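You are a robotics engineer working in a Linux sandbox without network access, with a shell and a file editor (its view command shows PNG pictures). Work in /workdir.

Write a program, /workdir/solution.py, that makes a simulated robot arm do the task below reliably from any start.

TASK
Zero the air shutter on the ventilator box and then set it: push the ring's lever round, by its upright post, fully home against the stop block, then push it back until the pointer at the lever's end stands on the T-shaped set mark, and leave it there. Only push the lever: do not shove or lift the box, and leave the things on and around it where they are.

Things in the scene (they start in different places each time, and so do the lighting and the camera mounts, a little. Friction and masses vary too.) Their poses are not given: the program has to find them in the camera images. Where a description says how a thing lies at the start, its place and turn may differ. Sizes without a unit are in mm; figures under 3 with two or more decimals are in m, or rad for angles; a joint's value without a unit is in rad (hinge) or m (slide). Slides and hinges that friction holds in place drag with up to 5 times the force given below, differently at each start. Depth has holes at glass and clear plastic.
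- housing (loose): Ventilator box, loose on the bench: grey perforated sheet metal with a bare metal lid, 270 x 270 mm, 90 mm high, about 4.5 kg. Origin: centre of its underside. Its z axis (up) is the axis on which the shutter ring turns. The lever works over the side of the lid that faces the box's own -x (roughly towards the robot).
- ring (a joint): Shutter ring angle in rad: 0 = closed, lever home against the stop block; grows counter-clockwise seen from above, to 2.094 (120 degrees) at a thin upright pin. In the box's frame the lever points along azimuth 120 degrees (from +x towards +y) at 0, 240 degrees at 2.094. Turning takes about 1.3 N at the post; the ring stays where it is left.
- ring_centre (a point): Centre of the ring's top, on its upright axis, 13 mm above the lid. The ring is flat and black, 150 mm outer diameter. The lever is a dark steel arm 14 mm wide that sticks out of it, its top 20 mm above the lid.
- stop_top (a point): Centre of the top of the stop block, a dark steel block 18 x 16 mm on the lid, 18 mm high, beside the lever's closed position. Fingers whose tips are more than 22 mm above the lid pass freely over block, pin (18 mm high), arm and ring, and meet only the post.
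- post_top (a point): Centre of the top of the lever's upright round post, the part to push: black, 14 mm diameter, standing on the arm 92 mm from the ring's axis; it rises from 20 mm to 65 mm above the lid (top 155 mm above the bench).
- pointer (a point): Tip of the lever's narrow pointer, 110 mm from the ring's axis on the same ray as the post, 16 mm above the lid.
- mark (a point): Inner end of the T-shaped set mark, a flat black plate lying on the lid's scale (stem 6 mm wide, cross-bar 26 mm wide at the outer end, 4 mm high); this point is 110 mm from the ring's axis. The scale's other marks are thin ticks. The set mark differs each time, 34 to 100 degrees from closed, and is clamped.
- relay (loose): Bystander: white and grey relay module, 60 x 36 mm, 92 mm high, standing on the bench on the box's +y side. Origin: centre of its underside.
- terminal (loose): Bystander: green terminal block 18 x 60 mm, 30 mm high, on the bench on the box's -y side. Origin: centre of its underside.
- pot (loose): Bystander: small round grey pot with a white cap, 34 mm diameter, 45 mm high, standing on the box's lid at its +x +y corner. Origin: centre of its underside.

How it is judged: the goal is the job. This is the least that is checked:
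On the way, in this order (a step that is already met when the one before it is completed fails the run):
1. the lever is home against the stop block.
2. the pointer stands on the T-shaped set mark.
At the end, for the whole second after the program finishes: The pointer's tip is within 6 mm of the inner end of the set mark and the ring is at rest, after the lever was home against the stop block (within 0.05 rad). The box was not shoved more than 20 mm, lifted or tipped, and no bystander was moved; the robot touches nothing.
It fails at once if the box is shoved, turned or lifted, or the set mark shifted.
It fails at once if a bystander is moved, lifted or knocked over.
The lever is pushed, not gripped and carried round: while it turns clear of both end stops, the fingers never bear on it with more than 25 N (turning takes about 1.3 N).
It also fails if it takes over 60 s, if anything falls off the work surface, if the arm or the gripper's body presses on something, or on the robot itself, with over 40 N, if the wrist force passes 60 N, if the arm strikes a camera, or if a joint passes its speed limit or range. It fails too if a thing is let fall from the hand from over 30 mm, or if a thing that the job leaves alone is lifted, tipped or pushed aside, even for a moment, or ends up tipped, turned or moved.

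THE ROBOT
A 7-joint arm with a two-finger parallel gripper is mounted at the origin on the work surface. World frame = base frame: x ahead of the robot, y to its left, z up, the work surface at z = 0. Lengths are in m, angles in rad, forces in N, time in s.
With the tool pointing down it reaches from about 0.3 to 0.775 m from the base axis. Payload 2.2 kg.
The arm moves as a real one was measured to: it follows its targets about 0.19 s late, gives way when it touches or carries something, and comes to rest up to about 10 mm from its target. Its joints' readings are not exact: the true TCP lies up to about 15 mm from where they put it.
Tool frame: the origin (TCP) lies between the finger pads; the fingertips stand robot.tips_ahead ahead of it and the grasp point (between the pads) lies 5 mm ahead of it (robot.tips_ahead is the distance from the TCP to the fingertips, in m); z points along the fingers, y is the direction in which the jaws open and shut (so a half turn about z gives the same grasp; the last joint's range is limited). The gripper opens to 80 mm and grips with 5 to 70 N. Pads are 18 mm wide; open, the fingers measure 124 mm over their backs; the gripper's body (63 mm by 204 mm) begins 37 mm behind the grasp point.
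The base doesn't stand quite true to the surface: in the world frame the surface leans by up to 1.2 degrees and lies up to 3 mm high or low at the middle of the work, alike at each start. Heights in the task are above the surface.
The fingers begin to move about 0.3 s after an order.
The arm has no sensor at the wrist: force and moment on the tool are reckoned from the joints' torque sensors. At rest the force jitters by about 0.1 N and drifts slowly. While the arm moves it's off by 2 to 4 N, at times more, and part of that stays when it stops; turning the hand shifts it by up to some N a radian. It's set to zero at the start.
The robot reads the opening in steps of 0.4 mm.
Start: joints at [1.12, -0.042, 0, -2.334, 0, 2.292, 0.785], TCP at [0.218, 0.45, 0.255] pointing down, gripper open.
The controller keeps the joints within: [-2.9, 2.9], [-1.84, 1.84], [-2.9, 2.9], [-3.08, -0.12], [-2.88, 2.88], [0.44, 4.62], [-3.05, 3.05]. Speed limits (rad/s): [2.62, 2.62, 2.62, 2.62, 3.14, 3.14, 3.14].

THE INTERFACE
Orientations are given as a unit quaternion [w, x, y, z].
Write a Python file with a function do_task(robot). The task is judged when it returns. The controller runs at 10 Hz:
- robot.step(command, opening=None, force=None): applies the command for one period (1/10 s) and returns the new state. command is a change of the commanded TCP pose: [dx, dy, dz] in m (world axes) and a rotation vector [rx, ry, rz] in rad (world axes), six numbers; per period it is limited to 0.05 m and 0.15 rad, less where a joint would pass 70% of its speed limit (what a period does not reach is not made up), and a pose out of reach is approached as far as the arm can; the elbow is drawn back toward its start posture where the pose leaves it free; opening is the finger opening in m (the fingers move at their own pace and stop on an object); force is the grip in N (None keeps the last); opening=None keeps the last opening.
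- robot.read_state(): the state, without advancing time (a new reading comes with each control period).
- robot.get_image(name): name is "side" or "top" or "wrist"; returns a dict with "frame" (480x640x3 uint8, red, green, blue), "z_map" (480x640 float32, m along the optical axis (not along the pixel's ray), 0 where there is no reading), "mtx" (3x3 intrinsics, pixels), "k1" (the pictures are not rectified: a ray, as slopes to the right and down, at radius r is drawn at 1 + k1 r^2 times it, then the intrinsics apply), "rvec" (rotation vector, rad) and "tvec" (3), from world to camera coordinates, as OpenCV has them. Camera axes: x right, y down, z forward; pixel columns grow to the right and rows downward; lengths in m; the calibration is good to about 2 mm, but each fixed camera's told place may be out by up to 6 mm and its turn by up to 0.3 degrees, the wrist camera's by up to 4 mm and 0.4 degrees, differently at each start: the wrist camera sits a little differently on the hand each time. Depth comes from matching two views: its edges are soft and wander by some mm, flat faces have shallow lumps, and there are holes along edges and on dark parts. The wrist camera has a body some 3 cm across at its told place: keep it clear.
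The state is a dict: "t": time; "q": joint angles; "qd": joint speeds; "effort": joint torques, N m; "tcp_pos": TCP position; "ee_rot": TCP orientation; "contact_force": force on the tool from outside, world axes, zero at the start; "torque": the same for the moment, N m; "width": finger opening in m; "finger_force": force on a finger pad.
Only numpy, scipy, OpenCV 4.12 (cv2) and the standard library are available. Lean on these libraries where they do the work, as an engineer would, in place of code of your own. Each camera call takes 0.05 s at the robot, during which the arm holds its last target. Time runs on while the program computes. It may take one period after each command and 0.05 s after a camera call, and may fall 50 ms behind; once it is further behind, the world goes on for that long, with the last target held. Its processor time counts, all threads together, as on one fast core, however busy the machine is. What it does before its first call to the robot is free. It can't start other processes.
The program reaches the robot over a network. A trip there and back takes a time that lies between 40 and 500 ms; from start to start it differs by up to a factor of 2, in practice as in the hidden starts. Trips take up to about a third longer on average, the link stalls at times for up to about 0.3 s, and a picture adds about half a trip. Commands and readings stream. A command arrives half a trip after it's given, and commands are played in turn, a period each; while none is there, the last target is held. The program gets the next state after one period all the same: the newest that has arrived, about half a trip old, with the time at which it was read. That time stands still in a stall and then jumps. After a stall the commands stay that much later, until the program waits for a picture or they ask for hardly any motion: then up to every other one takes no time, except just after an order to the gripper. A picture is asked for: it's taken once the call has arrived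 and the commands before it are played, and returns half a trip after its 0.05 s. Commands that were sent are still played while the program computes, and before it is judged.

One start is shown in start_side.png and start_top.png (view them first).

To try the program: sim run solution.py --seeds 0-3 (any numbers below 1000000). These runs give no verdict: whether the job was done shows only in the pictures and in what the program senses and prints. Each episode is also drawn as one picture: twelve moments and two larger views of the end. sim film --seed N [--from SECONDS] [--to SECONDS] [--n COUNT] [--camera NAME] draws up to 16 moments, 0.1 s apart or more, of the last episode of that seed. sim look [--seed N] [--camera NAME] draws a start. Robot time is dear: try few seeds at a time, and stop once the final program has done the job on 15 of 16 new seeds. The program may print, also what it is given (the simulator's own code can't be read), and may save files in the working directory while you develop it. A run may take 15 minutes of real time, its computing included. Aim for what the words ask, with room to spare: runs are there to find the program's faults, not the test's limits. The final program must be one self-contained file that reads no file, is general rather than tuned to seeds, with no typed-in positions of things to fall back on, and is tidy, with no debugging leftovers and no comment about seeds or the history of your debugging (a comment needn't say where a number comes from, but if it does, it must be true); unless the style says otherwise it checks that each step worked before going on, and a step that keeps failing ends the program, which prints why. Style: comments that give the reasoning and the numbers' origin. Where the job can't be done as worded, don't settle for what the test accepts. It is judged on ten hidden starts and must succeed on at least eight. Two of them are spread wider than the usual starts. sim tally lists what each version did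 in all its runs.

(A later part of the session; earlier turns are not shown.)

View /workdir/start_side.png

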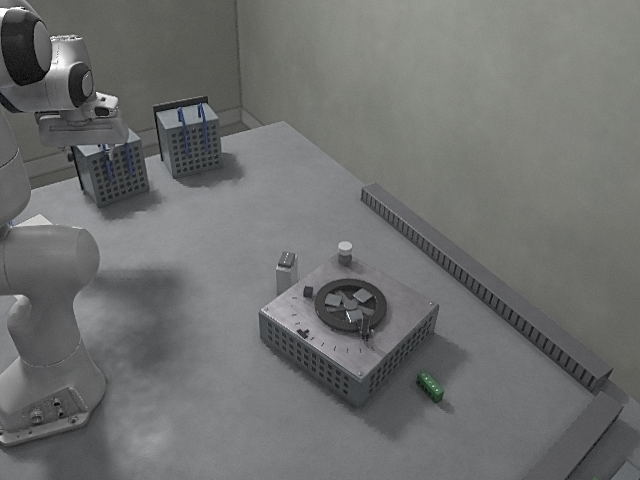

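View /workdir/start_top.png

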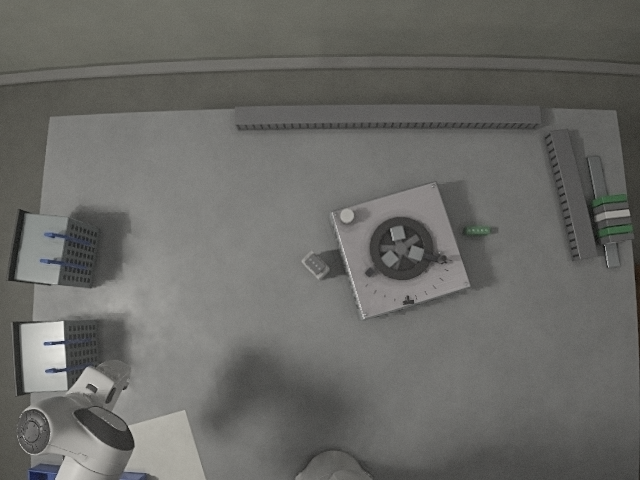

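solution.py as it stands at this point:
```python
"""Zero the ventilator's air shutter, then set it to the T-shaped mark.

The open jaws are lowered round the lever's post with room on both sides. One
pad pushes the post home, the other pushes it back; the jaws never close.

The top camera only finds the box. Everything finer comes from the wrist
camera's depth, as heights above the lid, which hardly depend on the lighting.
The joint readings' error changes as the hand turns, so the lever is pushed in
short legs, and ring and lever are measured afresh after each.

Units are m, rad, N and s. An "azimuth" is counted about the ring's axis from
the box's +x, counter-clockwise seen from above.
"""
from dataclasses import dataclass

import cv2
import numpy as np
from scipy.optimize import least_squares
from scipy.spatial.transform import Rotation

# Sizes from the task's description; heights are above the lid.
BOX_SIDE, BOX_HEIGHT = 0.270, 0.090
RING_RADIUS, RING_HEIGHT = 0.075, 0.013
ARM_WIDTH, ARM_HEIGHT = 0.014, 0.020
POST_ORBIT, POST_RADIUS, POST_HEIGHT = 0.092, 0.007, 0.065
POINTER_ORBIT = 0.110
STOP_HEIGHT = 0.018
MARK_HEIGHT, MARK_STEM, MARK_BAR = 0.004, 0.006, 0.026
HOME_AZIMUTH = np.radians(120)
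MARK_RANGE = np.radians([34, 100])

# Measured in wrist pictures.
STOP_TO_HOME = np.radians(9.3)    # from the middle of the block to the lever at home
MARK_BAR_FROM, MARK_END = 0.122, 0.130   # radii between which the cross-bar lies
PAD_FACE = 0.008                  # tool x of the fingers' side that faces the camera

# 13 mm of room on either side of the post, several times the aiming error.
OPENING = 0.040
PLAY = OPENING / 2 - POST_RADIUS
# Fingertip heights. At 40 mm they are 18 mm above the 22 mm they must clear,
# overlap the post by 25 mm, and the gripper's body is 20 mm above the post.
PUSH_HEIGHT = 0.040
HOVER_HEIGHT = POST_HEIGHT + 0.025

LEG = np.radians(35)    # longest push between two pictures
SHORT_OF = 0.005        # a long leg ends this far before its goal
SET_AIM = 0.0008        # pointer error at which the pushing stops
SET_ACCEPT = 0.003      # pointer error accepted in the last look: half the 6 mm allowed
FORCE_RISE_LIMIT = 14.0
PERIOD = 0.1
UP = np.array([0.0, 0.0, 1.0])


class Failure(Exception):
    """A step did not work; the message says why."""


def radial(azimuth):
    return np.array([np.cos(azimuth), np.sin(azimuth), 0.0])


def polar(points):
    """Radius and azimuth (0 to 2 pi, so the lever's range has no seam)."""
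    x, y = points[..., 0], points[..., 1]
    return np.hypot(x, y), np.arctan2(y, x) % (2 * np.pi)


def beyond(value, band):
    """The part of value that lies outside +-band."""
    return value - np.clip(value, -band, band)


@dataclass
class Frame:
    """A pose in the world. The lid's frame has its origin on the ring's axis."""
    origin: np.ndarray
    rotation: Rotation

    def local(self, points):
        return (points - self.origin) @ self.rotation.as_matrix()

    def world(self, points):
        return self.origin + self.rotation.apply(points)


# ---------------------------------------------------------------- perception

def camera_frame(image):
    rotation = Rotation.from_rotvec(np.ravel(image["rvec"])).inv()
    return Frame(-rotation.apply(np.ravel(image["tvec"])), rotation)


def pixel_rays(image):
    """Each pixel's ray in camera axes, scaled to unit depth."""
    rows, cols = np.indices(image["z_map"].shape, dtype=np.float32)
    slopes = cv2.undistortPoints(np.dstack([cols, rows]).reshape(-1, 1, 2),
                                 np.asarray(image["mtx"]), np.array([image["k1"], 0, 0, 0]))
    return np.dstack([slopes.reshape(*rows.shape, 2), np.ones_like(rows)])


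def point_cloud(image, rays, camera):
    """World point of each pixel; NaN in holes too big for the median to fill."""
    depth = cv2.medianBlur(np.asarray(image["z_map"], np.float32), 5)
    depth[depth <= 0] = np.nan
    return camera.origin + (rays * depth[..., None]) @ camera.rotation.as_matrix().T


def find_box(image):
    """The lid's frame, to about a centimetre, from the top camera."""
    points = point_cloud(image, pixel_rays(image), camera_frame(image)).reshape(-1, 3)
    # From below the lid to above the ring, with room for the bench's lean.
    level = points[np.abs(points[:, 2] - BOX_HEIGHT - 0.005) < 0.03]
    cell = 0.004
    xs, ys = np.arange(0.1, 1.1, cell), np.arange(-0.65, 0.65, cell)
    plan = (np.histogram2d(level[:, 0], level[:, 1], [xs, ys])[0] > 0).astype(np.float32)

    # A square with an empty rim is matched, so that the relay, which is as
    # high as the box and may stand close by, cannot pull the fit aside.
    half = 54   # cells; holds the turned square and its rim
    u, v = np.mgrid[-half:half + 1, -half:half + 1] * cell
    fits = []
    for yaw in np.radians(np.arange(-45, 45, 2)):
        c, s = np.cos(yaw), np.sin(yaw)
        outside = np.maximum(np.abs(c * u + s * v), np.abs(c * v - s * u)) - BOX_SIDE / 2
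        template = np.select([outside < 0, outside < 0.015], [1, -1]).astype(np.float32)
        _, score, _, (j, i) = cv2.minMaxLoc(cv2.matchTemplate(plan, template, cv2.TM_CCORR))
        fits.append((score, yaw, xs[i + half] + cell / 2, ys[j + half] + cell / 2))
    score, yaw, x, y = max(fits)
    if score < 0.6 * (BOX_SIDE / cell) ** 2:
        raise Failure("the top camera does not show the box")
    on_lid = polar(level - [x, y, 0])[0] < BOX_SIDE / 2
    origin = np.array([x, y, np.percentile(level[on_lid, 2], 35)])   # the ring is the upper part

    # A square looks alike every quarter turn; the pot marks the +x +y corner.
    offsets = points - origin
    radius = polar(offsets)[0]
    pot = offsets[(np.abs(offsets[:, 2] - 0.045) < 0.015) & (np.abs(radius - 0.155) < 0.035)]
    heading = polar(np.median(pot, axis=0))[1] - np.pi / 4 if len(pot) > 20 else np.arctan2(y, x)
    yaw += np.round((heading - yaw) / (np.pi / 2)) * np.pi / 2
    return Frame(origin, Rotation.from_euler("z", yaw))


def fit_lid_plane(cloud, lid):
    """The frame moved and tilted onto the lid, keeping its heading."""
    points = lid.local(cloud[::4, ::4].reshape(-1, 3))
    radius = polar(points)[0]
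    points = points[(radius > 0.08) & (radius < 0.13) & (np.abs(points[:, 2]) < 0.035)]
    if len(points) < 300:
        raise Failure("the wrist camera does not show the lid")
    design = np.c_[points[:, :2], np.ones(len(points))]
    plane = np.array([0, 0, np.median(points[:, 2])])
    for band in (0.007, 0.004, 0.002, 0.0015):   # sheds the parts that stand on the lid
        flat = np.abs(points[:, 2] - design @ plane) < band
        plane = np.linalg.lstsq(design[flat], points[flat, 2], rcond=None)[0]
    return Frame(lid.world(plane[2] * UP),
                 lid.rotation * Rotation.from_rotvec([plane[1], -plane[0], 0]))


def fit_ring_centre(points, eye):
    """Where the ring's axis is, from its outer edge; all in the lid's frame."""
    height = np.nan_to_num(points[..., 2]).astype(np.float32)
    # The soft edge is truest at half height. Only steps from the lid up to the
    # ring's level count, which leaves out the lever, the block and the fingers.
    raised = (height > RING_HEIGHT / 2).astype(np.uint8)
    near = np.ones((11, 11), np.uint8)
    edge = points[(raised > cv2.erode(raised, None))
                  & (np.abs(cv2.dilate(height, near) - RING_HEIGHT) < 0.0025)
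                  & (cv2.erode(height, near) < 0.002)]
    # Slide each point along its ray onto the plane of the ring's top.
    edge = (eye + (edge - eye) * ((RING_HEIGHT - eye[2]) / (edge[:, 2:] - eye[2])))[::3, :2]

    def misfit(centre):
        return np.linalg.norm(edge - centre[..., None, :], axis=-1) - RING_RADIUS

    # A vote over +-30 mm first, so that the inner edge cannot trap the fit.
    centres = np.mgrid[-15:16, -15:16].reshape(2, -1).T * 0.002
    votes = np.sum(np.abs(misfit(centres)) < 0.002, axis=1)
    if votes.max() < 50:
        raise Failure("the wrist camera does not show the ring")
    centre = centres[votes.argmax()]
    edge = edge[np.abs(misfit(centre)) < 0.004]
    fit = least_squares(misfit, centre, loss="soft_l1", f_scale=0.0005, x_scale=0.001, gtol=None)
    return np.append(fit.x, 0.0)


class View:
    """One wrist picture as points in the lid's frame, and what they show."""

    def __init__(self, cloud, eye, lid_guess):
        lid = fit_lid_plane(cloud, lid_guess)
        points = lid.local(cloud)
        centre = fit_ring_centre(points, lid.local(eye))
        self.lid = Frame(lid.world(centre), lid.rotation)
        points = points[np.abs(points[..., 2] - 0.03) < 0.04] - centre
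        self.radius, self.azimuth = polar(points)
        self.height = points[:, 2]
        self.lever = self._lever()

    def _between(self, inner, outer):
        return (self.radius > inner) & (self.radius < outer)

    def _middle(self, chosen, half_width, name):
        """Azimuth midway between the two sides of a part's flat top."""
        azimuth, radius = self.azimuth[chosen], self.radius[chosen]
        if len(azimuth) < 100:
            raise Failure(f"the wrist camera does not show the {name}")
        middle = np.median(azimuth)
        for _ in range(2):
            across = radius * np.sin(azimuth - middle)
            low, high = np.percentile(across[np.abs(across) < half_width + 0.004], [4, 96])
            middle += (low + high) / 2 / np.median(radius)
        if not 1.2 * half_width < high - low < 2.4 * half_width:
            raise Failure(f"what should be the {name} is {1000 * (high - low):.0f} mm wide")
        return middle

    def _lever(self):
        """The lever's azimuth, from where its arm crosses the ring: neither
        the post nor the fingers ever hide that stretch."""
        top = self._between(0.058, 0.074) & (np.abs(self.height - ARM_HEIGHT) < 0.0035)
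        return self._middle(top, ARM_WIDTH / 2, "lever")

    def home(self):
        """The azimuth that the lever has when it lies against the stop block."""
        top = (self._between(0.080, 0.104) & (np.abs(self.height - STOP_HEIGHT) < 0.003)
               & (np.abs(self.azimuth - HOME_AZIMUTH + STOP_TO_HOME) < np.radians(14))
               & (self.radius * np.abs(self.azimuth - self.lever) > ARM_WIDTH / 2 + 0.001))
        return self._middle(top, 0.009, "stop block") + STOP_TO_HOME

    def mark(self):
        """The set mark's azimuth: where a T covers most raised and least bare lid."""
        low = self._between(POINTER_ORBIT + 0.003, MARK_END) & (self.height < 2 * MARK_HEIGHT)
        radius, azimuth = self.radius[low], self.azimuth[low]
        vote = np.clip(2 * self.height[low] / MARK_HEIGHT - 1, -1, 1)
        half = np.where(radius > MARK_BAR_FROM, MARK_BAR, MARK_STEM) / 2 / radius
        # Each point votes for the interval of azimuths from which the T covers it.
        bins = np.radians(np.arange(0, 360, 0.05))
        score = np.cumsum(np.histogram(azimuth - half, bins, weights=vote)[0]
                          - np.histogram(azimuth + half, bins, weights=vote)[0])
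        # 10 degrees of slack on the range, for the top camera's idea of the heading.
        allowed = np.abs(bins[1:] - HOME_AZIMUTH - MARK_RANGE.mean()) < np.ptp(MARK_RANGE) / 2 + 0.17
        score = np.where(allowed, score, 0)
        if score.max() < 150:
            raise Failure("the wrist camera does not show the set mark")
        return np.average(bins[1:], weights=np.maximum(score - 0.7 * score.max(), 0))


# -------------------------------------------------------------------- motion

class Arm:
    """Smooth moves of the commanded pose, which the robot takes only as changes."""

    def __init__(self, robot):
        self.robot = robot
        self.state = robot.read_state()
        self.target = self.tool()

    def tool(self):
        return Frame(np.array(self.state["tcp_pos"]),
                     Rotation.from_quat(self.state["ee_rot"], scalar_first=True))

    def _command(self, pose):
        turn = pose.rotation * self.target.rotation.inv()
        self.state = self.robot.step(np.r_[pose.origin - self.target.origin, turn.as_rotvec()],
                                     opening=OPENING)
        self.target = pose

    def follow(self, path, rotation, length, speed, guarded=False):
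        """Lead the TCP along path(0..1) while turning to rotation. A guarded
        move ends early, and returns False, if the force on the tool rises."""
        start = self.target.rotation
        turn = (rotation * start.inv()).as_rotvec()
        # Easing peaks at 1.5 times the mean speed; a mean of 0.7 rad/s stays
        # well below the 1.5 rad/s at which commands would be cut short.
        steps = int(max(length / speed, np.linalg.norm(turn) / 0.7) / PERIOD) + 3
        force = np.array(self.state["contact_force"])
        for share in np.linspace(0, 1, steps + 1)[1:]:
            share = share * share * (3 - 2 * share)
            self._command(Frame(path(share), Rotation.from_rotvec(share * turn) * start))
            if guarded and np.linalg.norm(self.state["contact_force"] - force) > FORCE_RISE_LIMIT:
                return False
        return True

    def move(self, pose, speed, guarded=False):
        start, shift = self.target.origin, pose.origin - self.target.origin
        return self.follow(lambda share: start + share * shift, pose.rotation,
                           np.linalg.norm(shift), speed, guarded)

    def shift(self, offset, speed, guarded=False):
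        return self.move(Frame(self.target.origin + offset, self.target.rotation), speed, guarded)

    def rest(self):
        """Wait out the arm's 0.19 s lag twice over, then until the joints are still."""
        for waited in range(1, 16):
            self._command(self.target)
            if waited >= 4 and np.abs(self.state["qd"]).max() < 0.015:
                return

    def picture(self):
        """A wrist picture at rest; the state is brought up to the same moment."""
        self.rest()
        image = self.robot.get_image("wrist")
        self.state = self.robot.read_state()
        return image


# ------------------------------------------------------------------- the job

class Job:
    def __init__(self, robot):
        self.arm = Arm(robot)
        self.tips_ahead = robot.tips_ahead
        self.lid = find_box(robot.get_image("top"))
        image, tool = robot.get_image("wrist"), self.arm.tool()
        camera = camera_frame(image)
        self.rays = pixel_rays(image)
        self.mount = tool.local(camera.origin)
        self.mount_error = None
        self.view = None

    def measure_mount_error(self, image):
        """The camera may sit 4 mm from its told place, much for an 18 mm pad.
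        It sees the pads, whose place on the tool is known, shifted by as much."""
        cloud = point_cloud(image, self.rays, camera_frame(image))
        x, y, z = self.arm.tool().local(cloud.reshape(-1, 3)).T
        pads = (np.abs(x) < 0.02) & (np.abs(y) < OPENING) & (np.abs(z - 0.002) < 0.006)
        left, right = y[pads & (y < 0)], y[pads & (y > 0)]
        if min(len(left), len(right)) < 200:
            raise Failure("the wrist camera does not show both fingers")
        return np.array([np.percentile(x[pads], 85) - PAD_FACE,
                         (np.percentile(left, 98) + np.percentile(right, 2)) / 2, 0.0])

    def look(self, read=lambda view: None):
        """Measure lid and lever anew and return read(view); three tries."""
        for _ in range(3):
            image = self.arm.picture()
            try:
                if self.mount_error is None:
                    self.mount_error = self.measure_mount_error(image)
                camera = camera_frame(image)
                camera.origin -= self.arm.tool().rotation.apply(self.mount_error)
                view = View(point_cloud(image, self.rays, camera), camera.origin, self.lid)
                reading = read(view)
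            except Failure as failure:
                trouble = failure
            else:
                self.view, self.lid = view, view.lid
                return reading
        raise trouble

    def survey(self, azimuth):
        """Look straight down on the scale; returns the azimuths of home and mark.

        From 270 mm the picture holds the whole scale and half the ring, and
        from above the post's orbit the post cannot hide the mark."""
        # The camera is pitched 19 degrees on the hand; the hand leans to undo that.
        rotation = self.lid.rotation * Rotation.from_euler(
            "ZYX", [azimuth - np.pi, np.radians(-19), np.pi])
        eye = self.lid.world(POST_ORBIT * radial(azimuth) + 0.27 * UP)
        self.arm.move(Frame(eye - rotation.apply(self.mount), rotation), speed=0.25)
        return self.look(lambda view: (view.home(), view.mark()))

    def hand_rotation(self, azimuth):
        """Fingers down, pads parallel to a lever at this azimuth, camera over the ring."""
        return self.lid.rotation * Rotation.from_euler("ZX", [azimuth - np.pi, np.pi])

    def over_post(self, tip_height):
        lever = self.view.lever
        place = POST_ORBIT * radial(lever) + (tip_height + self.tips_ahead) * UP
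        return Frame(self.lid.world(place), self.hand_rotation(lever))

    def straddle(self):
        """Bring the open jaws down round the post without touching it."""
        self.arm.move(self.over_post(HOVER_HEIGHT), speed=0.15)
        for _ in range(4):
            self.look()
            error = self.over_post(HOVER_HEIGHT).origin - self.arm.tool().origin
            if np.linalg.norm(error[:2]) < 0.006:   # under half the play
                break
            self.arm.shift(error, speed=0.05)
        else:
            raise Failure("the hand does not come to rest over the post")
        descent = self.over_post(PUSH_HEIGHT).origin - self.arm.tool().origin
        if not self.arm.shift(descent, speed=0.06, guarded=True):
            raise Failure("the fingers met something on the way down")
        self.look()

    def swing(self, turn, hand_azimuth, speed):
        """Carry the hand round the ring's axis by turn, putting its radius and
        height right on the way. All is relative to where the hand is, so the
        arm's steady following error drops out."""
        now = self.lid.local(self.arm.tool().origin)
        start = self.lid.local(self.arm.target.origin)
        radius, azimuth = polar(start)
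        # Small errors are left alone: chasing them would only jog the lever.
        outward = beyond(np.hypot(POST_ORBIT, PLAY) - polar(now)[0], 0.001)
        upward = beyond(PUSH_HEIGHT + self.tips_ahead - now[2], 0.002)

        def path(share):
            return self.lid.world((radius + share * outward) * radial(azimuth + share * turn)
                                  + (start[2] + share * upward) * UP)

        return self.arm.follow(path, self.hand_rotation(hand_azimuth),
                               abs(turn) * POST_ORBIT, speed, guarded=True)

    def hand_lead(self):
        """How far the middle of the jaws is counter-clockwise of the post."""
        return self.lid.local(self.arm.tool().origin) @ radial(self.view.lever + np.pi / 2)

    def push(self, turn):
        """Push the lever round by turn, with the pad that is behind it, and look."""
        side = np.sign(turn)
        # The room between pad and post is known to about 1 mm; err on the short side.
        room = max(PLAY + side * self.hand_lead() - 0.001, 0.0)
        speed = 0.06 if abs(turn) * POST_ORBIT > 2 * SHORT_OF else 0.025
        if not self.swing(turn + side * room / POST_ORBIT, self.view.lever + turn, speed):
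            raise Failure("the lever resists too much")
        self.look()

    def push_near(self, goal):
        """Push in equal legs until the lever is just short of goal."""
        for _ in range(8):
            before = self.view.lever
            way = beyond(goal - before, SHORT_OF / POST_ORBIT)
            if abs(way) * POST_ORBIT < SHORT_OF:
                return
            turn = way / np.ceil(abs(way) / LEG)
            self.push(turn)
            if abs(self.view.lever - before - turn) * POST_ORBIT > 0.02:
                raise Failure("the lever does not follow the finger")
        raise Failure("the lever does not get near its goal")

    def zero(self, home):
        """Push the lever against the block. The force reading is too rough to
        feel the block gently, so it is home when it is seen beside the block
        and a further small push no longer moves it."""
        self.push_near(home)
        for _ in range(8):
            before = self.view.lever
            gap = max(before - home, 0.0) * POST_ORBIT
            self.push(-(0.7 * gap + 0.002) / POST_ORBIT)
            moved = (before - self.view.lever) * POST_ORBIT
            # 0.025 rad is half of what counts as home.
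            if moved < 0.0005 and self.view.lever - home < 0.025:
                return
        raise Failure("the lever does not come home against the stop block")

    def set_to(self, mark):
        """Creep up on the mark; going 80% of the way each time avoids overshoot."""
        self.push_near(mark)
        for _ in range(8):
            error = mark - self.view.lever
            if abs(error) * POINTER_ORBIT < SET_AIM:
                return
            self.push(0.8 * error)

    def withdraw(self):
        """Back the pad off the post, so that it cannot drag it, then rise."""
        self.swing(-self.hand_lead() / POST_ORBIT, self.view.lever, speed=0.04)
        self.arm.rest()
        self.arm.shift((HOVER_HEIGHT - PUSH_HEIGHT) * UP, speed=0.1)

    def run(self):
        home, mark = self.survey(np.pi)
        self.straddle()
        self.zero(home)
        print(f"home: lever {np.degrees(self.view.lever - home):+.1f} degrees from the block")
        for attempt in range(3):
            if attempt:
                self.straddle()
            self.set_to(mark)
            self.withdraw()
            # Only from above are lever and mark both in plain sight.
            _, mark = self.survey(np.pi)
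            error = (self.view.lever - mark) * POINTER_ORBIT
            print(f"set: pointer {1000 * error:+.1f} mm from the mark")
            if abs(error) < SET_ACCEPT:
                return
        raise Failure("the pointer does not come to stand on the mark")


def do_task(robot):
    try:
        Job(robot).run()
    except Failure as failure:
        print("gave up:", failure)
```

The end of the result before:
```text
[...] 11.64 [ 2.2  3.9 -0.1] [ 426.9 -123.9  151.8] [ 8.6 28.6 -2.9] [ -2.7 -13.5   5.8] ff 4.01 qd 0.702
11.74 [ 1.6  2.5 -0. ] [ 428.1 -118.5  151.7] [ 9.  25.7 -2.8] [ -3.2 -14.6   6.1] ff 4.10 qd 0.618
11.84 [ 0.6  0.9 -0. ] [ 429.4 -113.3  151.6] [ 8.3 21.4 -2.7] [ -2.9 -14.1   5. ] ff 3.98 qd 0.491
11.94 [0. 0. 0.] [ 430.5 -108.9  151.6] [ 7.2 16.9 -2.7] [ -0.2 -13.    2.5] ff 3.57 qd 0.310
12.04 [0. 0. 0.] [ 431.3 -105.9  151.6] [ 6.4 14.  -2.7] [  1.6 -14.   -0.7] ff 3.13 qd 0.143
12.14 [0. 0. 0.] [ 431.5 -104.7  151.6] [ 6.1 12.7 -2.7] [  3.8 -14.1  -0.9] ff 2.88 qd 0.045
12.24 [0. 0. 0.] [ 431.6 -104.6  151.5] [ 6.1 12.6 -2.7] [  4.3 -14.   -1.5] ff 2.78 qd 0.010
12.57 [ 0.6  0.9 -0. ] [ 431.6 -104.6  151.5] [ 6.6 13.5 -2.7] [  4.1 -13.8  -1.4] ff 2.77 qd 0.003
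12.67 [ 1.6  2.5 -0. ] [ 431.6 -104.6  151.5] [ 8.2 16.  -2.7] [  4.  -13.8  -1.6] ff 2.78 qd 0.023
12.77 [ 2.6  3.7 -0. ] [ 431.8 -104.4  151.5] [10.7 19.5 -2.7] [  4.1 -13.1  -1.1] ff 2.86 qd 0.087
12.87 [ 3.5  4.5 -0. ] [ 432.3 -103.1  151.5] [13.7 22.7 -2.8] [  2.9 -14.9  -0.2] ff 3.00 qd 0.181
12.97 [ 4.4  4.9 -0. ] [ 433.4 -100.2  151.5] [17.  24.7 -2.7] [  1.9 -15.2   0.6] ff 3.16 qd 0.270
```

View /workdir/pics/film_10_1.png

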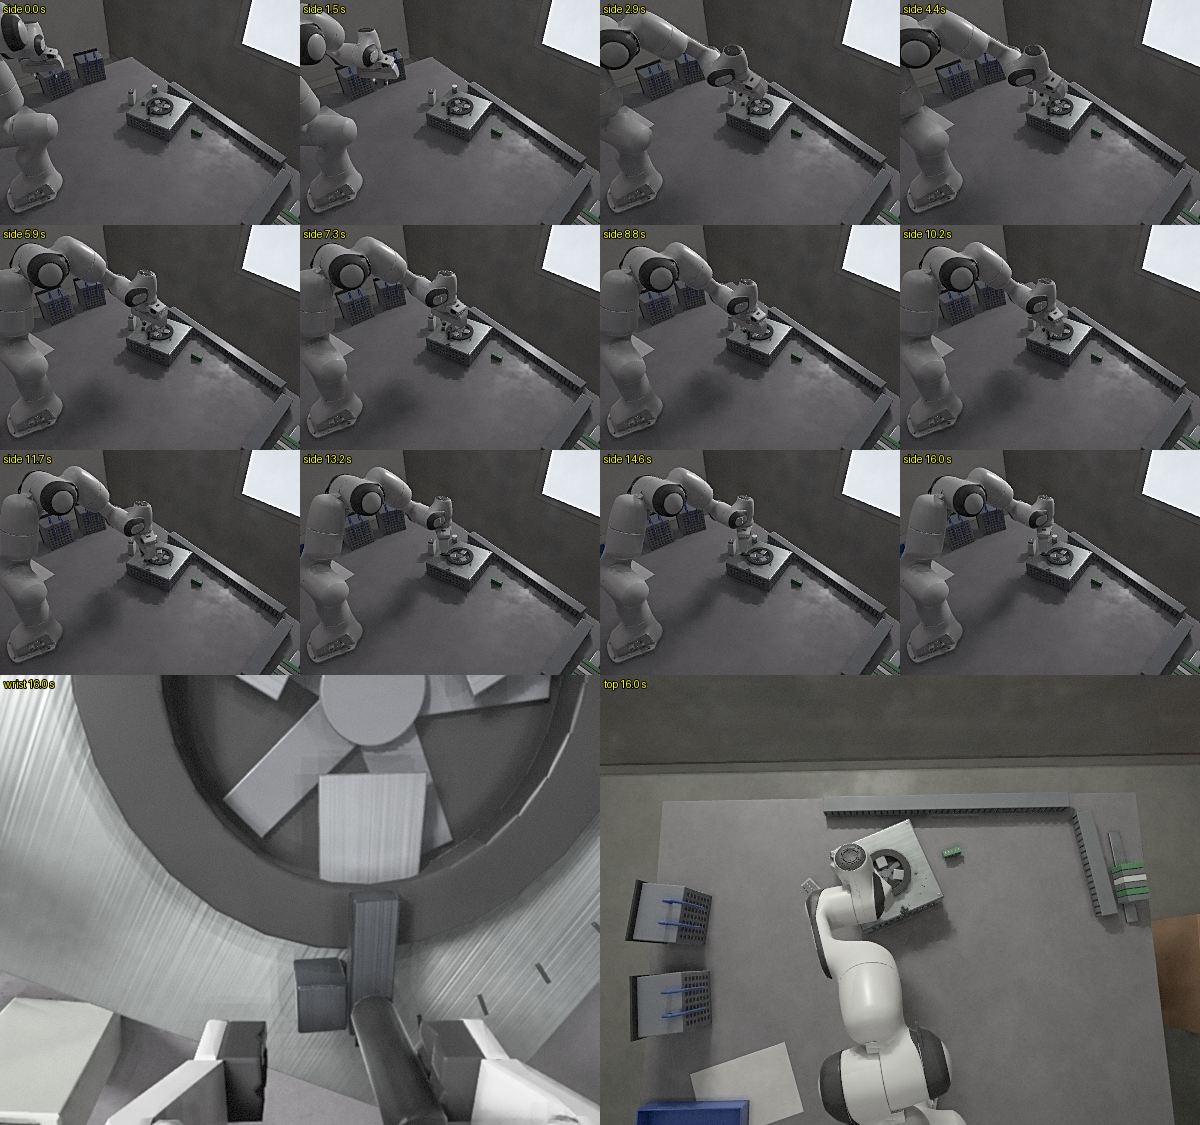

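```bash
cd /workdir; python3 - <<'E'
s=open('solution.py').read()
def rep(a,b):
    global s
    assert s.count(a)==1,a
    s=s.replace(a,b)
def between(a,b,new):
    global s
    i=s.index(a);j=s.index(b,i);s=s[:i]+new+s[j:]
between('LEG = np','PERIOD =','''LEG = np.radians(35)    # longest push between two pictures
# The arm is soft, about 0.5 N/mm: it trails its target by up to 15 mm under the
# lever's drag, and by how much changes along the arc. So that this cannot
# carry the lever past its goal, a push goes only this share of the way left.
SHARE = 0.8
SET_AIM = 0.001         # pointer error at which the pushing stops
SET_ACCEPT = 0.003      # pointer error accepted in the last look: half the 6 mm allowed
HOME_ACCEPT = 0.025     # half the 0.05 rad that counts as home
PUSH_LIMIT = 14.0       # twice the stiffest lever's 6.5 N, well under the 25 N allowed
LANDING_LIMIT = 15.0    # upward force that means a collision; twice the reading's swing
RETRY_BY = 42.0         # a further try at setting takes about 15 of the 60 s
''')
between('    def _command(self','    def _command(self','''    def push_force(self):
        """The reading is the mean of the two pads, and only one of them pushes.
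        Unlike the wrist's force it is clean while the arm moves."""
        return 2 * self.state["finger_force"]

''')
rep('move ends early, and returns False, if the force on the tool rises."""','move ends early, and returns False, if the fingers meet an obstacle."""')
rep('''force = np.array(self.state["contact_force"])''','''upward = self.state["contact_force"][2]''')
rep('''            if guarded and np.linalg.norm(self.state["contact_force"] - force) > FORCE_RISE_LIMIT:
''','''            if guarded and (self.push_force() > PUSH_LIMIT
                            or self.state["contact_force"][2] - upward > LANDING_LIMIT):
''')
rep('''        self.view = None
''','''        self.view = None
        self.lowered = False   # whether the fingers are down beside the post
        self.trail = 0.0       # how far the hand trails its target while the lever turns
''')
between('        if not self.arm.shift(descent','    def run(self)','''        self.lowered = True
        if not self.arm.shift(descent, speed=0.06, guarded=True):
            raise Failure("the fingers met something on the way down")
        self.look()
        self.check_straddle()

    def check_straddle(self):
        """The post must be between the pads, and the fingertips clear of the block."""
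        hand = self.lid.local(self.arm.tool().origin)
        outward = hand @ radial(self.view.lever) - POST_ORBIT
        upward = hand[2] - self.tips_ahead - PUSH_HEIGHT
        if max(abs(outward), abs(upward), abs(self.lead(self.arm.tool())) - PLAY) > 0.012:
            raise Failure("the post is not between the pads")

    def lead(self, pose):
        """How far the middle of the jaws, at this pose, is counter-clockwise of the post."""
        return self.lid.local(pose.origin) @ radial(self.view.lever + np.pi / 2)

    def swing(self, travel, hand_azimuth, speed):
        """Carry the hand by travel along the post's orbit, putting its radius and
        height right on the way. All is relative to where the hand is, so the
        arm's steady following error drops out."""
        now = self.lid.local(self.arm.tool().origin)
        start = self.lid.local(self.arm.target.origin)
        radius, azimuth = polar(start)
        # Small errors are left alone: chasing them would only jog the lever.
        outward = beyond(POST_ORBIT - now @ radial(self.view.lever), 0.002)
        upward = beyond(PUSH_HEIGHT + self.tips_ahead - now[2], 0.002)

        def path(share):
            direction = radial(azimuth + share * travel / POST_ORBIT)
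            return self.lid.world((radius + share * outward) * direction
                                  + (start[2] + share * upward) * UP)

        return self.arm.follow(path, self.hand_rotation(hand_azimuth), abs(travel), speed,
                               guarded=True)

    def push(self, distance):
        """Push the post by distance (counter-clockwise positive) with the pad
        that is behind it, then look. Returns how far the post went that way."""
        side, before = np.sign(distance), self.view.lever
        hand, target = side * self.lead(self.arm.tool()), side * self.lead(self.arm.target)
        travel = abs(distance)
        if hand < PLAY - 0.002:
            # The pad has yet to reach the post, and the arm's spring to be wound up.
            travel += PLAY + 0.6 * self.trail - target
        speed = 0.05 if travel > 0.012 else 0.025
        if not self.swing(side * travel, before + distance / POST_ORBIT, speed):
            raise Failure("the lever resists too much")
        self.look()
        self.check_straddle()
        moved = side * (self.view.lever - before) * POST_ORBIT
        if moved > 0.005:
            self.trail = abs(self.lead(self.arm.target) - self.lead(self.arm.tool()))
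        return moved

    def push_to(self, goal, tolerance):
        """Close in on an azimuth until the pointer is within tolerance of it."""
        moved = np.inf
        for _ in range(12):
            left = goal - self.view.lever
            if abs(left) * POINTER_ORBIT < tolerance:
                return
            distance = min(SHARE * abs(left), LEG) * POST_ORBIT
            if moved < 0.0003:   # still sticking: wind the spring up a little faster
                distance += 0.001
            moved = self.push(np.sign(left) * distance)
        raise Failure("the lever does not reach its goal")

    def zero(self, home):
        """Push the lever against the block. It is home when it is seen beside
        the block, and a further push raises the force but no longer moves it."""
        self.push_to(home, tolerance=0.005)
        for _ in range(6):
            force = self.arm.push_force()
            # 3 mm too far adds only about 1.5 N, far too little to shove the box.
            moved = self.push(min(home - self.view.lever, 0.0) * POST_ORBIT - 0.003)
            blocked = moved < 0.001 and self.arm.push_force() > force + 0.5
            if blocked and self.view.lever - home < HOME_ACCEPT:
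                return
        raise Failure("the lever does not come home against the stop block")

    def withdraw(self):
        """Back the pad off the post, so that it cannot drag it, then rise."""
        self.arm.move(self.over_post(PUSH_HEIGHT), speed=0.04)
        self.arm.rest()
        self.arm.shift((HOVER_HEIGHT - PUSH_HEIGHT) * UP, speed=0.1)
        self.lowered = False

''')
rep('self.set_to(mark)','self.push_to(mark, SET_AIM)')
rep('''                return
        raise Failure("the pointer does''','''                return
            if self.arm.state["t"] > RETRY_BY:
                break
        raise Failure("the pointer does''')
open('solution.py','w').write(s)
w=open('wrap.py').read().replace('self.hand_lead()','self.lead(self.arm.tool())');open('wrap.py','w').write(w)
E
cat solution.py wrap.py > dev.py; sim run dev.py --seeds 0-1
```

```bash
cd /workdir; for s in $(seq 10 33); do sim look --seed $s --camera top; done | awk '{print $2}' > l.txt; python3 -c "
import cv2,numpy as np
a=[cv2.resize(cv2.imread(f.strip())[80:420,140:540],None,fx=.75,fy=.75,interpolation=cv2.INTER_AREA) for f in open('l.txt')]
cv2.imwrite('z.png',np.vstack([np.hstack(a[i:i+6]) for i in range(0,24,6)]))"
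```

View /workdir/z.png

```text
seed 0: ran (35.07 s, 0.21 s of it while the program computed)
  peaks (forces smoothed over 0.04 s; joint_speed as a share of its limit): {'wrist_N': 11.58, 'joint_speed': 0.38}
  printed:
    4.7 lev 218.70 lead -67.6 cmdlead -66.6 r 114.3 tip 154.7 Ft 8.3 ff 0.0 w 40.0 120.22 213.69 [ 515.2 -139.1   99.7] [-0.5 -0.1]
    7.6 lev 219.27 lead -4.1 cmdlead -3.3 r 92.1 tip 91.4 Ft 2.9 ff 0.0 w 40.0 - 214.15 [ 514.2 -142.3   98.7] 
    10.3 lev 218.97 lead -0.9 cmdlead 1.1 r 94.7 tip 41.6 Ft 5.7 ff 0.0 w 40.0 - 214.14 [ 514.1 -142.5   98.5] 
    12.6 lev 193.23 lead -12.1 cmdlead -26.3 r 89.8 tip 41.6 Ft 11.7 ff 2.9 w 40.0 120.75 213.62 [ 515.7 -142.2   99. ] 
    14.6 lev 158.47 lead -12.5 cmdlead -27.5 r 92.2 tip 41.5 Ft 11.2 ff 3.2 w 40.0 119.72 - [ 515.4 -142.7   98.9] 
    16.4 lev 127.16 lead -12.6 cmdlead -26.8 r 92.7 tip 41.5 Ft 8.0 ff 3.1 w 40.0 118.97 - [ 515.3 -143.2   98.4] 
    17.7 lev 121.50 lead -12.6 cmdlead -26.8 r 92.5 tip 41.6 Ft 7.7 ff 3.1 w 40.0 118.87 - [ 515.2 -143.4   98.4] 
    18.7 lev 118.72 lead -12.6 cmdlead -27.3 r 92.4 tip 41.5 Ft 6.9 ff 3.3 w 40.0 118.56 - [ 515.2 -143.5   98.4] 
    19.7 lev 118.79 lead -12.7 cmdlead -30.1 r 91.8 tip 41.4 Ft 8.5 ff 4.1 w 40.0 118.63 - [ 515.4 -143.5   98.4] 
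    home: lever -1.4 degrees from the block
    22.6 lev 150.09 lead 12.9 cmdlead 27.4 r 95.1 tip 34.2 Ft -5.5 ff 3.2 w 40.0 120.24 - [ 515.6 -142.8   98.9] 
    24.6 lev 183.68 lead 13.2 cmdlead 29.6 r 95.7 tip 34.2 Ft -2.8 ff 3.4 w 40.0 - 213.57 [ 515.6 -142.6   99.2] 
    26.3 lev 207.21 lead 13.5 cmdlead 29.5 r 94.0 tip 36.6 Ft -2.2 ff 3.1 w 40.0 - 213.68 [ 514.4 -142.8   98.9] 
    27.6 lev 212.45 lead 13.3 cmdlead 29.4 r 94.2 tip 36.6 Ft -3.6 ff 3.1 w 40.0 - 213.81 [ 514.3 -142.9   98.8] 
    28.7 lev 213.56 lead 13.2 cmdlead 29.1 r 93.2 tip 37.9 Ft -2.8 ff 3.1 w 40.0 - - [ 514.3 -142.9   98.8] 
    33.7 lev 213.49 lead -55.6 cmdlead -57.6 r 117.6 tip 158.9 Ft 6.8 ff 0.0 w 40.0 120.49 213.99 [ 515.2 -139.9  100.1] [-0.5 -0.1]
    set: pointer -0.9 mm from the mark
    /workdir/d/r_58951.pkl
seed 1: ran (27.22 s, 0.17 s of it while the program computed)
  peaks (forces smoothed over 0.04 s; joint_speed as a share of its limit): {'wrist_N': 8.35, 'joint_speed': 0.24}
  printed:
    4.4 lev 172.06 lead 23.3 cmdlead 25.1 r 136.6 tip 151.5 Ft -2.1 ff 0.0 w 40.0 119.88 181.61 [670.   43.9  96.5] [ 0.1 -4.2]
    6.9 lev 171.89 lead -0.1 cmdlead 0.7 r 94.1 tip 89.0 Ft -2.0 ff 0.0 w 40.0 120.29 181.56 [671.3  44.9  96.7] 
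    9.6 lev 171.59 lead 0.3 cmdlead 1.6 r 96.6 tip 43.9 Ft -1.4 ff 0.0 w 40.0 120.42 181.42 [671.2  45.2  96.5] 
    11.9 lev 143.19 lead -12.8 cmdlead -22.0 r 92.8 tip 42.7 Ft 4.5 ff 1.7 w 40.0 119.55 181.20 [671.9  45.8  97. ] 
    13.3 lev 125.08 lead -12.7 cmdlead -22.9 r 89.9 tip 40.6 Ft 5.4 ff 1.6 w 40.0 119.31 - [672.   45.6  97. ] 
    14.3 lev 120.47 lead -12.7 cmdlead -22.4 r 90.1 tip 40.7 Ft 5.6 ff 1.5 w 40.0 119.11 - [671.9  45.5  97. ] 
    15.2 lev 118.87 lead -12.5 cmdlead -23.7 r 89.7 tip 40.6 Ft 7.4 ff 2.1 w 40.0 118.79 - [672.   45.5  97. ] 
    16.2 lev 118.81 lead -12.4 cmdlead -26.5 r 89.3 tip 40.6 Ft 9.8 ff 3.0 w 40.0 118.74 - [672.   45.5  97. ] 
    home: lever -1.1 degrees from the block
    19.0 lev 151.29 lead 12.8 cmdlead 21.2 r 88.0 tip 33.6 Ft -3.0 ff 1.5 w 40.0 120.25 181.45 [671.6  45.3  96.8] 
    20.6 lev 175.87 lead 13.3 cmdlead 21.4 r 90.5 tip 37.3 Ft -4.1 ff 1.4 w 40.0 - 181.57 [670.9  45.3  96.3] 
    21.6 lev 178.83 lead 12.9 cmdlead 23.7 r 90.1 tip 39.4 Ft -5.0 ff 1.4 w 40.0 - 181.60 [670.9  45.   96.3] 
    22.5 lev 181.30 lead 13.2 cmdlead 23.5 r 91.0 tip 40.4 Ft -4.8 ff 1.5 w 40.0 - 181.92 [670.9  45.1  96.2] 
    25.9 lev 181.18 lead 13.6 cmdlead 11.7 r 129.3 tip 159.2 Ft -0.9 ff 0.0 w 40.0 120.01 181.73 [670.   43.1  96.5] [ 0.1 -4.2]
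    set: pointer -1.1 mm from the mark
    /workdir/d/r_58536.pkl
seed 0 drawn, picture: /workdir/pics/film_12_0.png
seed 1 drawn, picture: /workdir/pics/film_12_1.png
2 run
```

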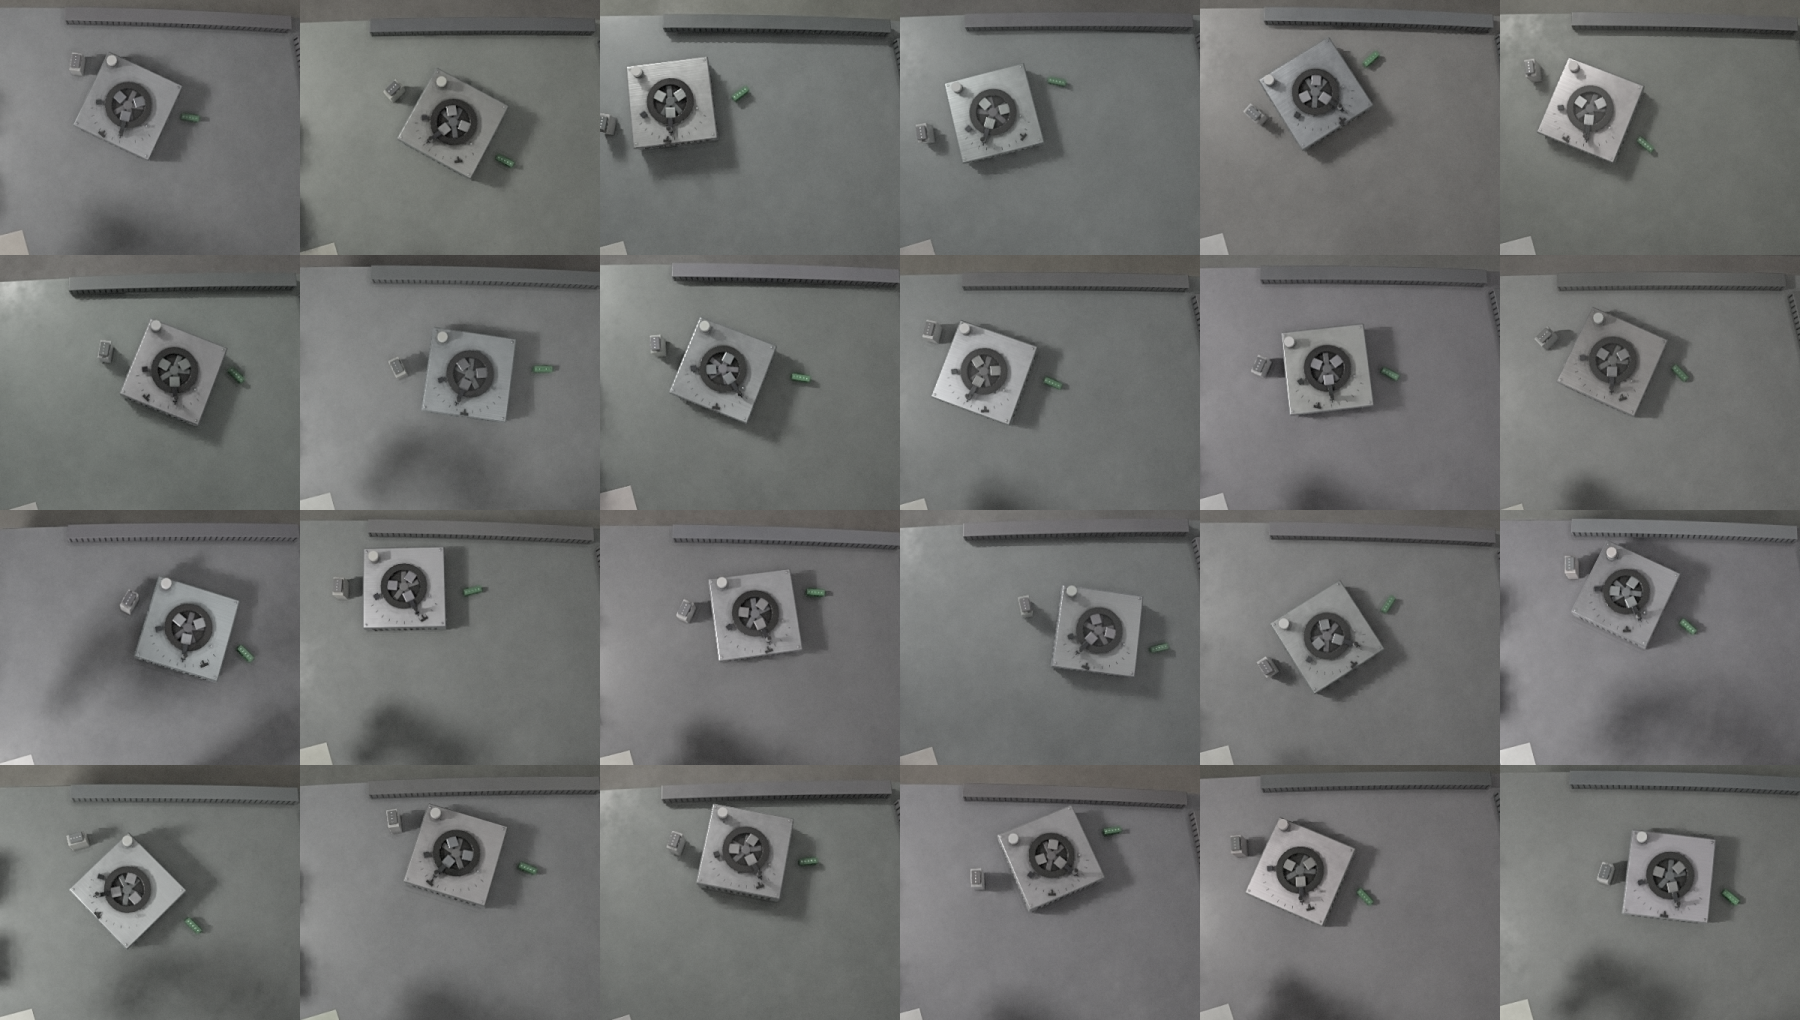

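```bash
cd /workdir; cat > fin.py <<'E'
import pickle,sys,cv2,numpy as np,solution as S
o=[]
for f in sys.argv[1:]:
    log,ims=pickle.load(open(f,'rb'));w=[x for n,x,s in ims if n=='wrist']
    print(f,'max push',2*max(s['finger_force'] for c,s in log),'q7',min(s['q'][6] for c,s in log),max(s['q'][6] for c,s in log))
    lid=S.find_box(ims[0][1]);rays=S.pixel_rays(w[0]);V=[]
    for im in w[1:]:
        cam=S.camera_frame(im);v=S.View(S.point_cloud(im,rays,cam),cam.origin,lid);lid=v.lid;V.append(v.lever)
    k=int(np.argmin(V))+1;im=w[-1];p=cv2.projectPoints(lid.world(.11*S.radial(V[-1]))[None],im['rvec'],im['tvec'],im['mtx'],np.array([im['k1'],0,0,0]))[0].ravel().astype(int)
    o.append(np.vstack([cv2.resize(w[k]['frame'][180:480,180:480,::-1],(400,400)),cv2.resize(cv2.getRectSubPix(im['frame'],(130,130),tuple(map(float,p)))[...,::-1],(400,400),interpolation=cv2.INTER_CUBIC)]))
cv2.imwrite('z.png',np.hstack(o))
E
python3 fin.py d/r_58951.pkl d/r_58536.pkl
python3 - <<'E'
s=open('solution.py').read()
def rep(a,b):
    global s
    assert s.count(a)==1,a
    s=s.replace(a,b)
def between(a,b,new):
    global s
    i=s.index(a);j=s.index(b,i);s=s[:i]+new+s[j:]
between('# Fingertip heights.','HOVER_HEIGHT','''# Fingertip heights. At 42 mm they are 20 mm above the 22 mm they must clear,
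# overlap the post by 23 mm, and the gripper's body is 22 mm above the post.
PUSH_HEIGHT = 0.042
''')
rep("PUSH_LIMIT = 14.0       # twice the stiffest lever's 6.5 N, well under the 25 N allowed","PUSH_LIMIT = 16.0       # midway between the stiffest lever's 6.5 N and the 25 N allowed")
between('        return self.lid.rotation * Rotation.from_euler("ZX"','\n    def over_post','''        # The last joint stands at about 45 degrees + bearing - heading. Where that
        # would pass 2.85 of its 3.05 rad, the pads stay a little askew instead.
        x, y, _ = self.lid.rotation.inv().apply(self.lid.world(POST_ORBIT * radial(azimuth)))
        heading = max(azimuth - np.pi, np.pi / 4 + np.arctan2(y, x) - 2.85)
        return self.lid.rotation * Rotation.from_euler("ZX", [heading, np.pi])
''')
between('    def zero(self','    def withdraw','''    def zero(self, home):
        """Push the lever against the block. It is home when one picture shows the
        two side by side, and a push harder than its drag no longer moves it."""
        self.push_to(home, tolerance=0.005)
        drag = self.arm.push_force()
        gap = self.view.lever - self.view.home()
        for _ in range(5):
            # 3 mm too far adds only about 1.5 N, far too little to shove the box.
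            self.push(-max(gap, 0.0) * POST_ORBIT - 0.003)
            before, gap = gap, self.view.lever - self.view.home()
            force = self.arm.push_force()
            if gap < HOME_ACCEPT and (before - gap) * POST_ORBIT < 0.001 and force > drag + 1.0:
                print(f"home: gap {gap:+.3f} rad, pushed with {force:.1f} N (drag {drag:.1f} N)")
                return
        raise Failure("the lever does not come home against the stop block")

''')
rep('''        print(f"home: lever {np.degrees(self.view.lever - home):+.1f} degrees from the block")
''','')
rep('def survey(self, azimuth):','def survey(self):')
rep('''Rotation.from_euler(
            "ZYX", [azimuth - np.pi, np.radians(-19), np.pi])''','''Rotation.from_euler("YX", [-19, 180], degrees=True)''')
rep('POST_ORBIT * radial(azimuth) + 0.27 * UP','POST_ORBIT * radial(np.pi) + 0.27 * UP')
s=s.replace('self.survey(np.pi)','self.survey()')
rep('''    try:
        Job(robot).run()
    except Failure as failure:
        print("gave up:", failure)
''','''    job = None
    try:
        job = Job(robot)
        job.run()
    except Failure as failure:
        print("gave up:", failure)
        if job is not None and job.lowered:
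            job.withdraw()
''')
open('solution.py','w').write(s)
E
cat solution.py wrap.py > dev.py; for s in 28 14 15; do sim run dev.py --seeds $s; done
```

View /workdir/z.png

```text
d/r_58951.pkl max push 8.202693164348602 q7 0.3777379017437974 2.3722430316167027
d/r_58536.pkl max push 6.299426257610321 q7 0.14215157546684387 1.6608064506729336
seed 28: ran (23.7 s, 0.17 s of it while the program computed)
  peaks (forces smoothed over 0.04 s; joint_speed as a share of its limit): {'wrist_N': 8.53, 'joint_speed': 0.29}
  printed:
    4.9 lev 150.14 lead 89.7 cmdlead 83.7 r 106.7 tip 161.9 Ft 2.4 ff 0.0 w 40.0 122.80 178.29 [570.7  48.4  93.2] [ 2.5 -3.5]
    6.6 lev 149.77 lead 5.0 cmdlead -0.5 r 91.6 tip 92.2 Ft 1.8 ff 0.0 w 40.0 122.43 177.95 [570.3  45.2  92.8] 
    8.2 lev 149.43 lead 0.7 cmdlead -5.8 r 91.4 tip 43.7 Ft 2.3 ff 0.0 w 40.0 122.36 177.94 [569.3  45.6  92.7] 
    10.0 lev 132.76 lead -12.6 cmdlead -20.7 r 91.5 tip 45.6 Ft 6.7 ff 1.6 w 40.0 121.81 - [569.2  45.2  92.5] 
    11.0 lev 125.04 lead -13.0 cmdlead -21.3 r 92.9 tip 45.5 Ft 6.3 ff 1.7 w 40.0 121.85 - [569.   45.1  92.3] 
    12.1 lev 121.60 lead -12.8 cmdlead -23.9 r 92.9 tip 45.3 Ft 8.9 ff 2.5 w 40.0 121.44 - [569.   44.9  92.3] 
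    13.0 lev 121.60 lead -13.0 cmdlead -27.1 r 92.8 tip 45.2 Ft 10.7 ff 3.5 w 40.0 121.37 - [569.   44.9  92.3] 
    home: gap +0.004 rad, pushed with 7.0 N (drag 3.3 N)
    15.9 lev 156.42 lead 13.0 cmdlead 21.8 r 98.0 tip 32.2 Ft -2.0 ff 1.7 w 40.0 122.71 178.00 [569.5  46.   93. ] 
    17.3 lev 174.07 lead 12.9 cmdlead 21.1 r 91.0 tip 37.5 Ft -3.2 ff 1.6 w 40.0 - 178.43 [570.1  46.1  93.2] 
    18.3 lev 177.19 lead 12.9 cmdlead 21.5 r 90.5 tip 39.4 Ft -4.0 ff 1.7 w 40.0 - 178.40 [570.1  46.2  93.2] 
    19.2 lev 178.18 lead 13.1 cmdlead 21.2 r 90.5 tip 39.5 Ft -3.4 ff 1.7 w 40.0 - - [569.9  46.2  93.2] 
    22.4 lev 178.31 lead 16.4 cmdlead 21.2 r 131.5 tip 157.7 Ft 1.1 ff 0.0 w 40.0 122.54 178.37 [570.8  48.3  93.1] [ 2.5 -3.5]
    set: pointer -0.1 mm from the mark
    /workdir/d/r_59825.pkl
seed 28 drawn, picture: /workdir/pics/film_13_28.png
1 run
seed 14: ran (30.54 s, 0.61 s of it while the program computed)
  peaks (forces smoothed over 0.04 s; joint_speed as a share of its limit): {'wrist_N': 9.91, 'joint_speed': 0.23}
  printed:
    4.4 lev 201.99 lead -46.8 cmdlead -43.2 r 127.1 tip 156.1 Ft -1.1 ff 0.0 w 40.0 118.99 189.18 [638.2  60.2  94.5] [-0.5 -0.7]
    7.1 lev 202.16 lead -1.2 cmdlead 0.1 r 92.6 tip 89.0 Ft -1.7 ff 0.0 w 40.0 - 189.35 [638.8  61.5  94.6] 
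    9.7 lev 201.85 lead -2.7 cmdlead 1.9 r 95.1 tip 45.2 Ft -1.8 ff 0.0 w 40.0 - 189.32 [638.7  61.6  94.6] 
    12.1 lev 175.27 lead -12.5 cmdlead -25.7 r 90.2 tip 39.6 Ft 4.5 ff 2.2 w 40.0 119.23 188.94 [639.2  62.6  95.4] 
    14.2 lev 141.47 lead -13.0 cmdlead -27.3 r 92.5 tip 39.4 Ft 4.2 ff 2.3 w 40.0 118.67 - [639.5  63.   95.9] 
    15.6 lev 123.62 lead -12.9 cmdlead -27.4 r 93.0 tip 39.4 Ft 5.1 ff 2.4 w 40.0 118.35 - [639.8  63.   96.1] 
    16.7 lev 120.03 lead -13.1 cmdlead -27.6 r 93.0 tip 39.4 Ft 5.0 ff 2.4 w 40.0 118.29 - [639.8  63.   96.1] 
    17.7 lev 118.35 lead -13.2 cmdlead -30.6 r 92.3 tip 39.4 Ft 6.8 ff 3.6 w 40.0 118.03 - [639.8  63.   96.1] 
    18.7 lev 118.21 lead -13.1 cmdlead -33.7 r 92.1 tip 39.3 Ft 8.9 ff 4.4 w 40.0 117.94 - [639.9  63.   96.1] 
    home: gap +0.005 rad, pushed with 8.7 N (drag 4.9 N)
    21.7 lev 150.50 lead 13.1 cmdlead 24.6 r 90.7 tip 39.8 Ft -6.5 ff 2.4 w 40.0 118.99 188.69 [639.5  62.1  95.7] 
    23.6 lev 180.40 lead 13.3 cmdlead 26.4 r 91.9 tip 41.0 Ft -6.2 ff 2.4 w 40.0 - 189.07 [639.1  61.9  95.1] 
    24.9 lev 186.52 lead 13.2 cmdlead 27.9 r 92.0 tip 41.0 Ft -5.8 ff 2.5 w 40.0 - 189.00 [639.   61.9  95. ] 
    25.8 lev 189.21 lead 13.3 cmdlead 27.1 r 92.5 tip 41.0 Ft -7.5 ff 2.4 w 40.0 - - [639.   61.9  95. ] 
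    29.2 lev 188.69 lead -4.1 cmdlead -6.0 r 129.7 tip 159.7 Ft 0.6 ff 0.0 w 40.0 118.92 188.98 [638.5  59.3  94.5] [-0.5 -0.7]
    set: pointer -0.6 mm from the mark
    /workdir/d/r_56530.pkl
seed 14 drawn, picture: /workdir/pics/film_14_14.png
1 run
seed 15: ran (24.29 s, 0.28 s of it while the program computed)
  peaks (forces smoothed over 0.04 s; joint_speed as a share of its limit): {'wrist_N': 13.0, 'joint_speed': 0.39}
  printed:
    4.3 lev 197.12 lead -18.5 cmdlead -23.0 r 139.0 tip 159.5 Ft 2.0 ff 0.0 w 40.0 121.09 164.48 [591.8 171.5  94.2] [ 2.2 -5. ]
    6.8 lev 197.77 lead -1.2 cmdlead -3.4 r 94.9 tip 89.7 Ft 1.8 ff 0.0 w 40.0 121.38 165.00 [593.7 168.2  94.5] 
    8.4 lev 197.47 lead 1.9 cmdlead -2.0 r 95.5 tip 45.0 Ft 1.8 ff 0.0 w 40.0 - 164.95 [593.6 168.   94.5] 
    10.6 lev 172.87 lead -13.0 cmdlead -28.4 r 91.2 tip 46.0 Ft 8.9 ff 3.5 w 40.0 121.18 164.74 [594.2 168.1  94.5] 
    12.6 lev 136.08 lead -12.8 cmdlead -26.1 r 95.6 tip 46.2 Ft 9.0 ff 3.1 w 40.0 120.42 164.26 [594.4 167.1  94. ] 
    13.8 lev 124.29 lead -12.8 cmdlead -26.1 r 95.1 tip 46.3 Ft 9.7 ff 3.2 w 40.0 120.32 164.06 [594.5 166.6  93.9] 
    15.9 lev 121.45 lead -12.7 cmdlead -25.6 r 94.3 tip 45.6 Ft 8.6 ff 3.1 w 40.0 120.20 164.09 [594.4 166.5  93.8] 
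    16.9 lev 120.31 lead -13.1 cmdlead -28.3 r 93.8 tip 45.5 Ft 10.6 ff 4.0 w 40.0 120.11 - [594.6 166.1  93.8] 
    17.8 lev 120.30 lead -13.1 cmdlead -31.3 r 93.8 tip 45.3 Ft 12.7 ff 5.0 w 40.0 120.07 - [594.6 165.9  93.8] 
    home: gap +0.004 rad, pushed with 9.9 N (drag 6.3 N)
    20.8 lev 149.83 lead 13.3 cmdlead 26.9 r 90.9 tip 25.8 Ft -4.5 ff 3.2 w 40.0 121.03 164.44 [593.6 167.4  94.2] 
    gave up: the post is not between the pads
    /workdir/d/r_57504.pkl
seed 15 drawn, picture: /workdir/pics/film_15_15.png
1 run
```

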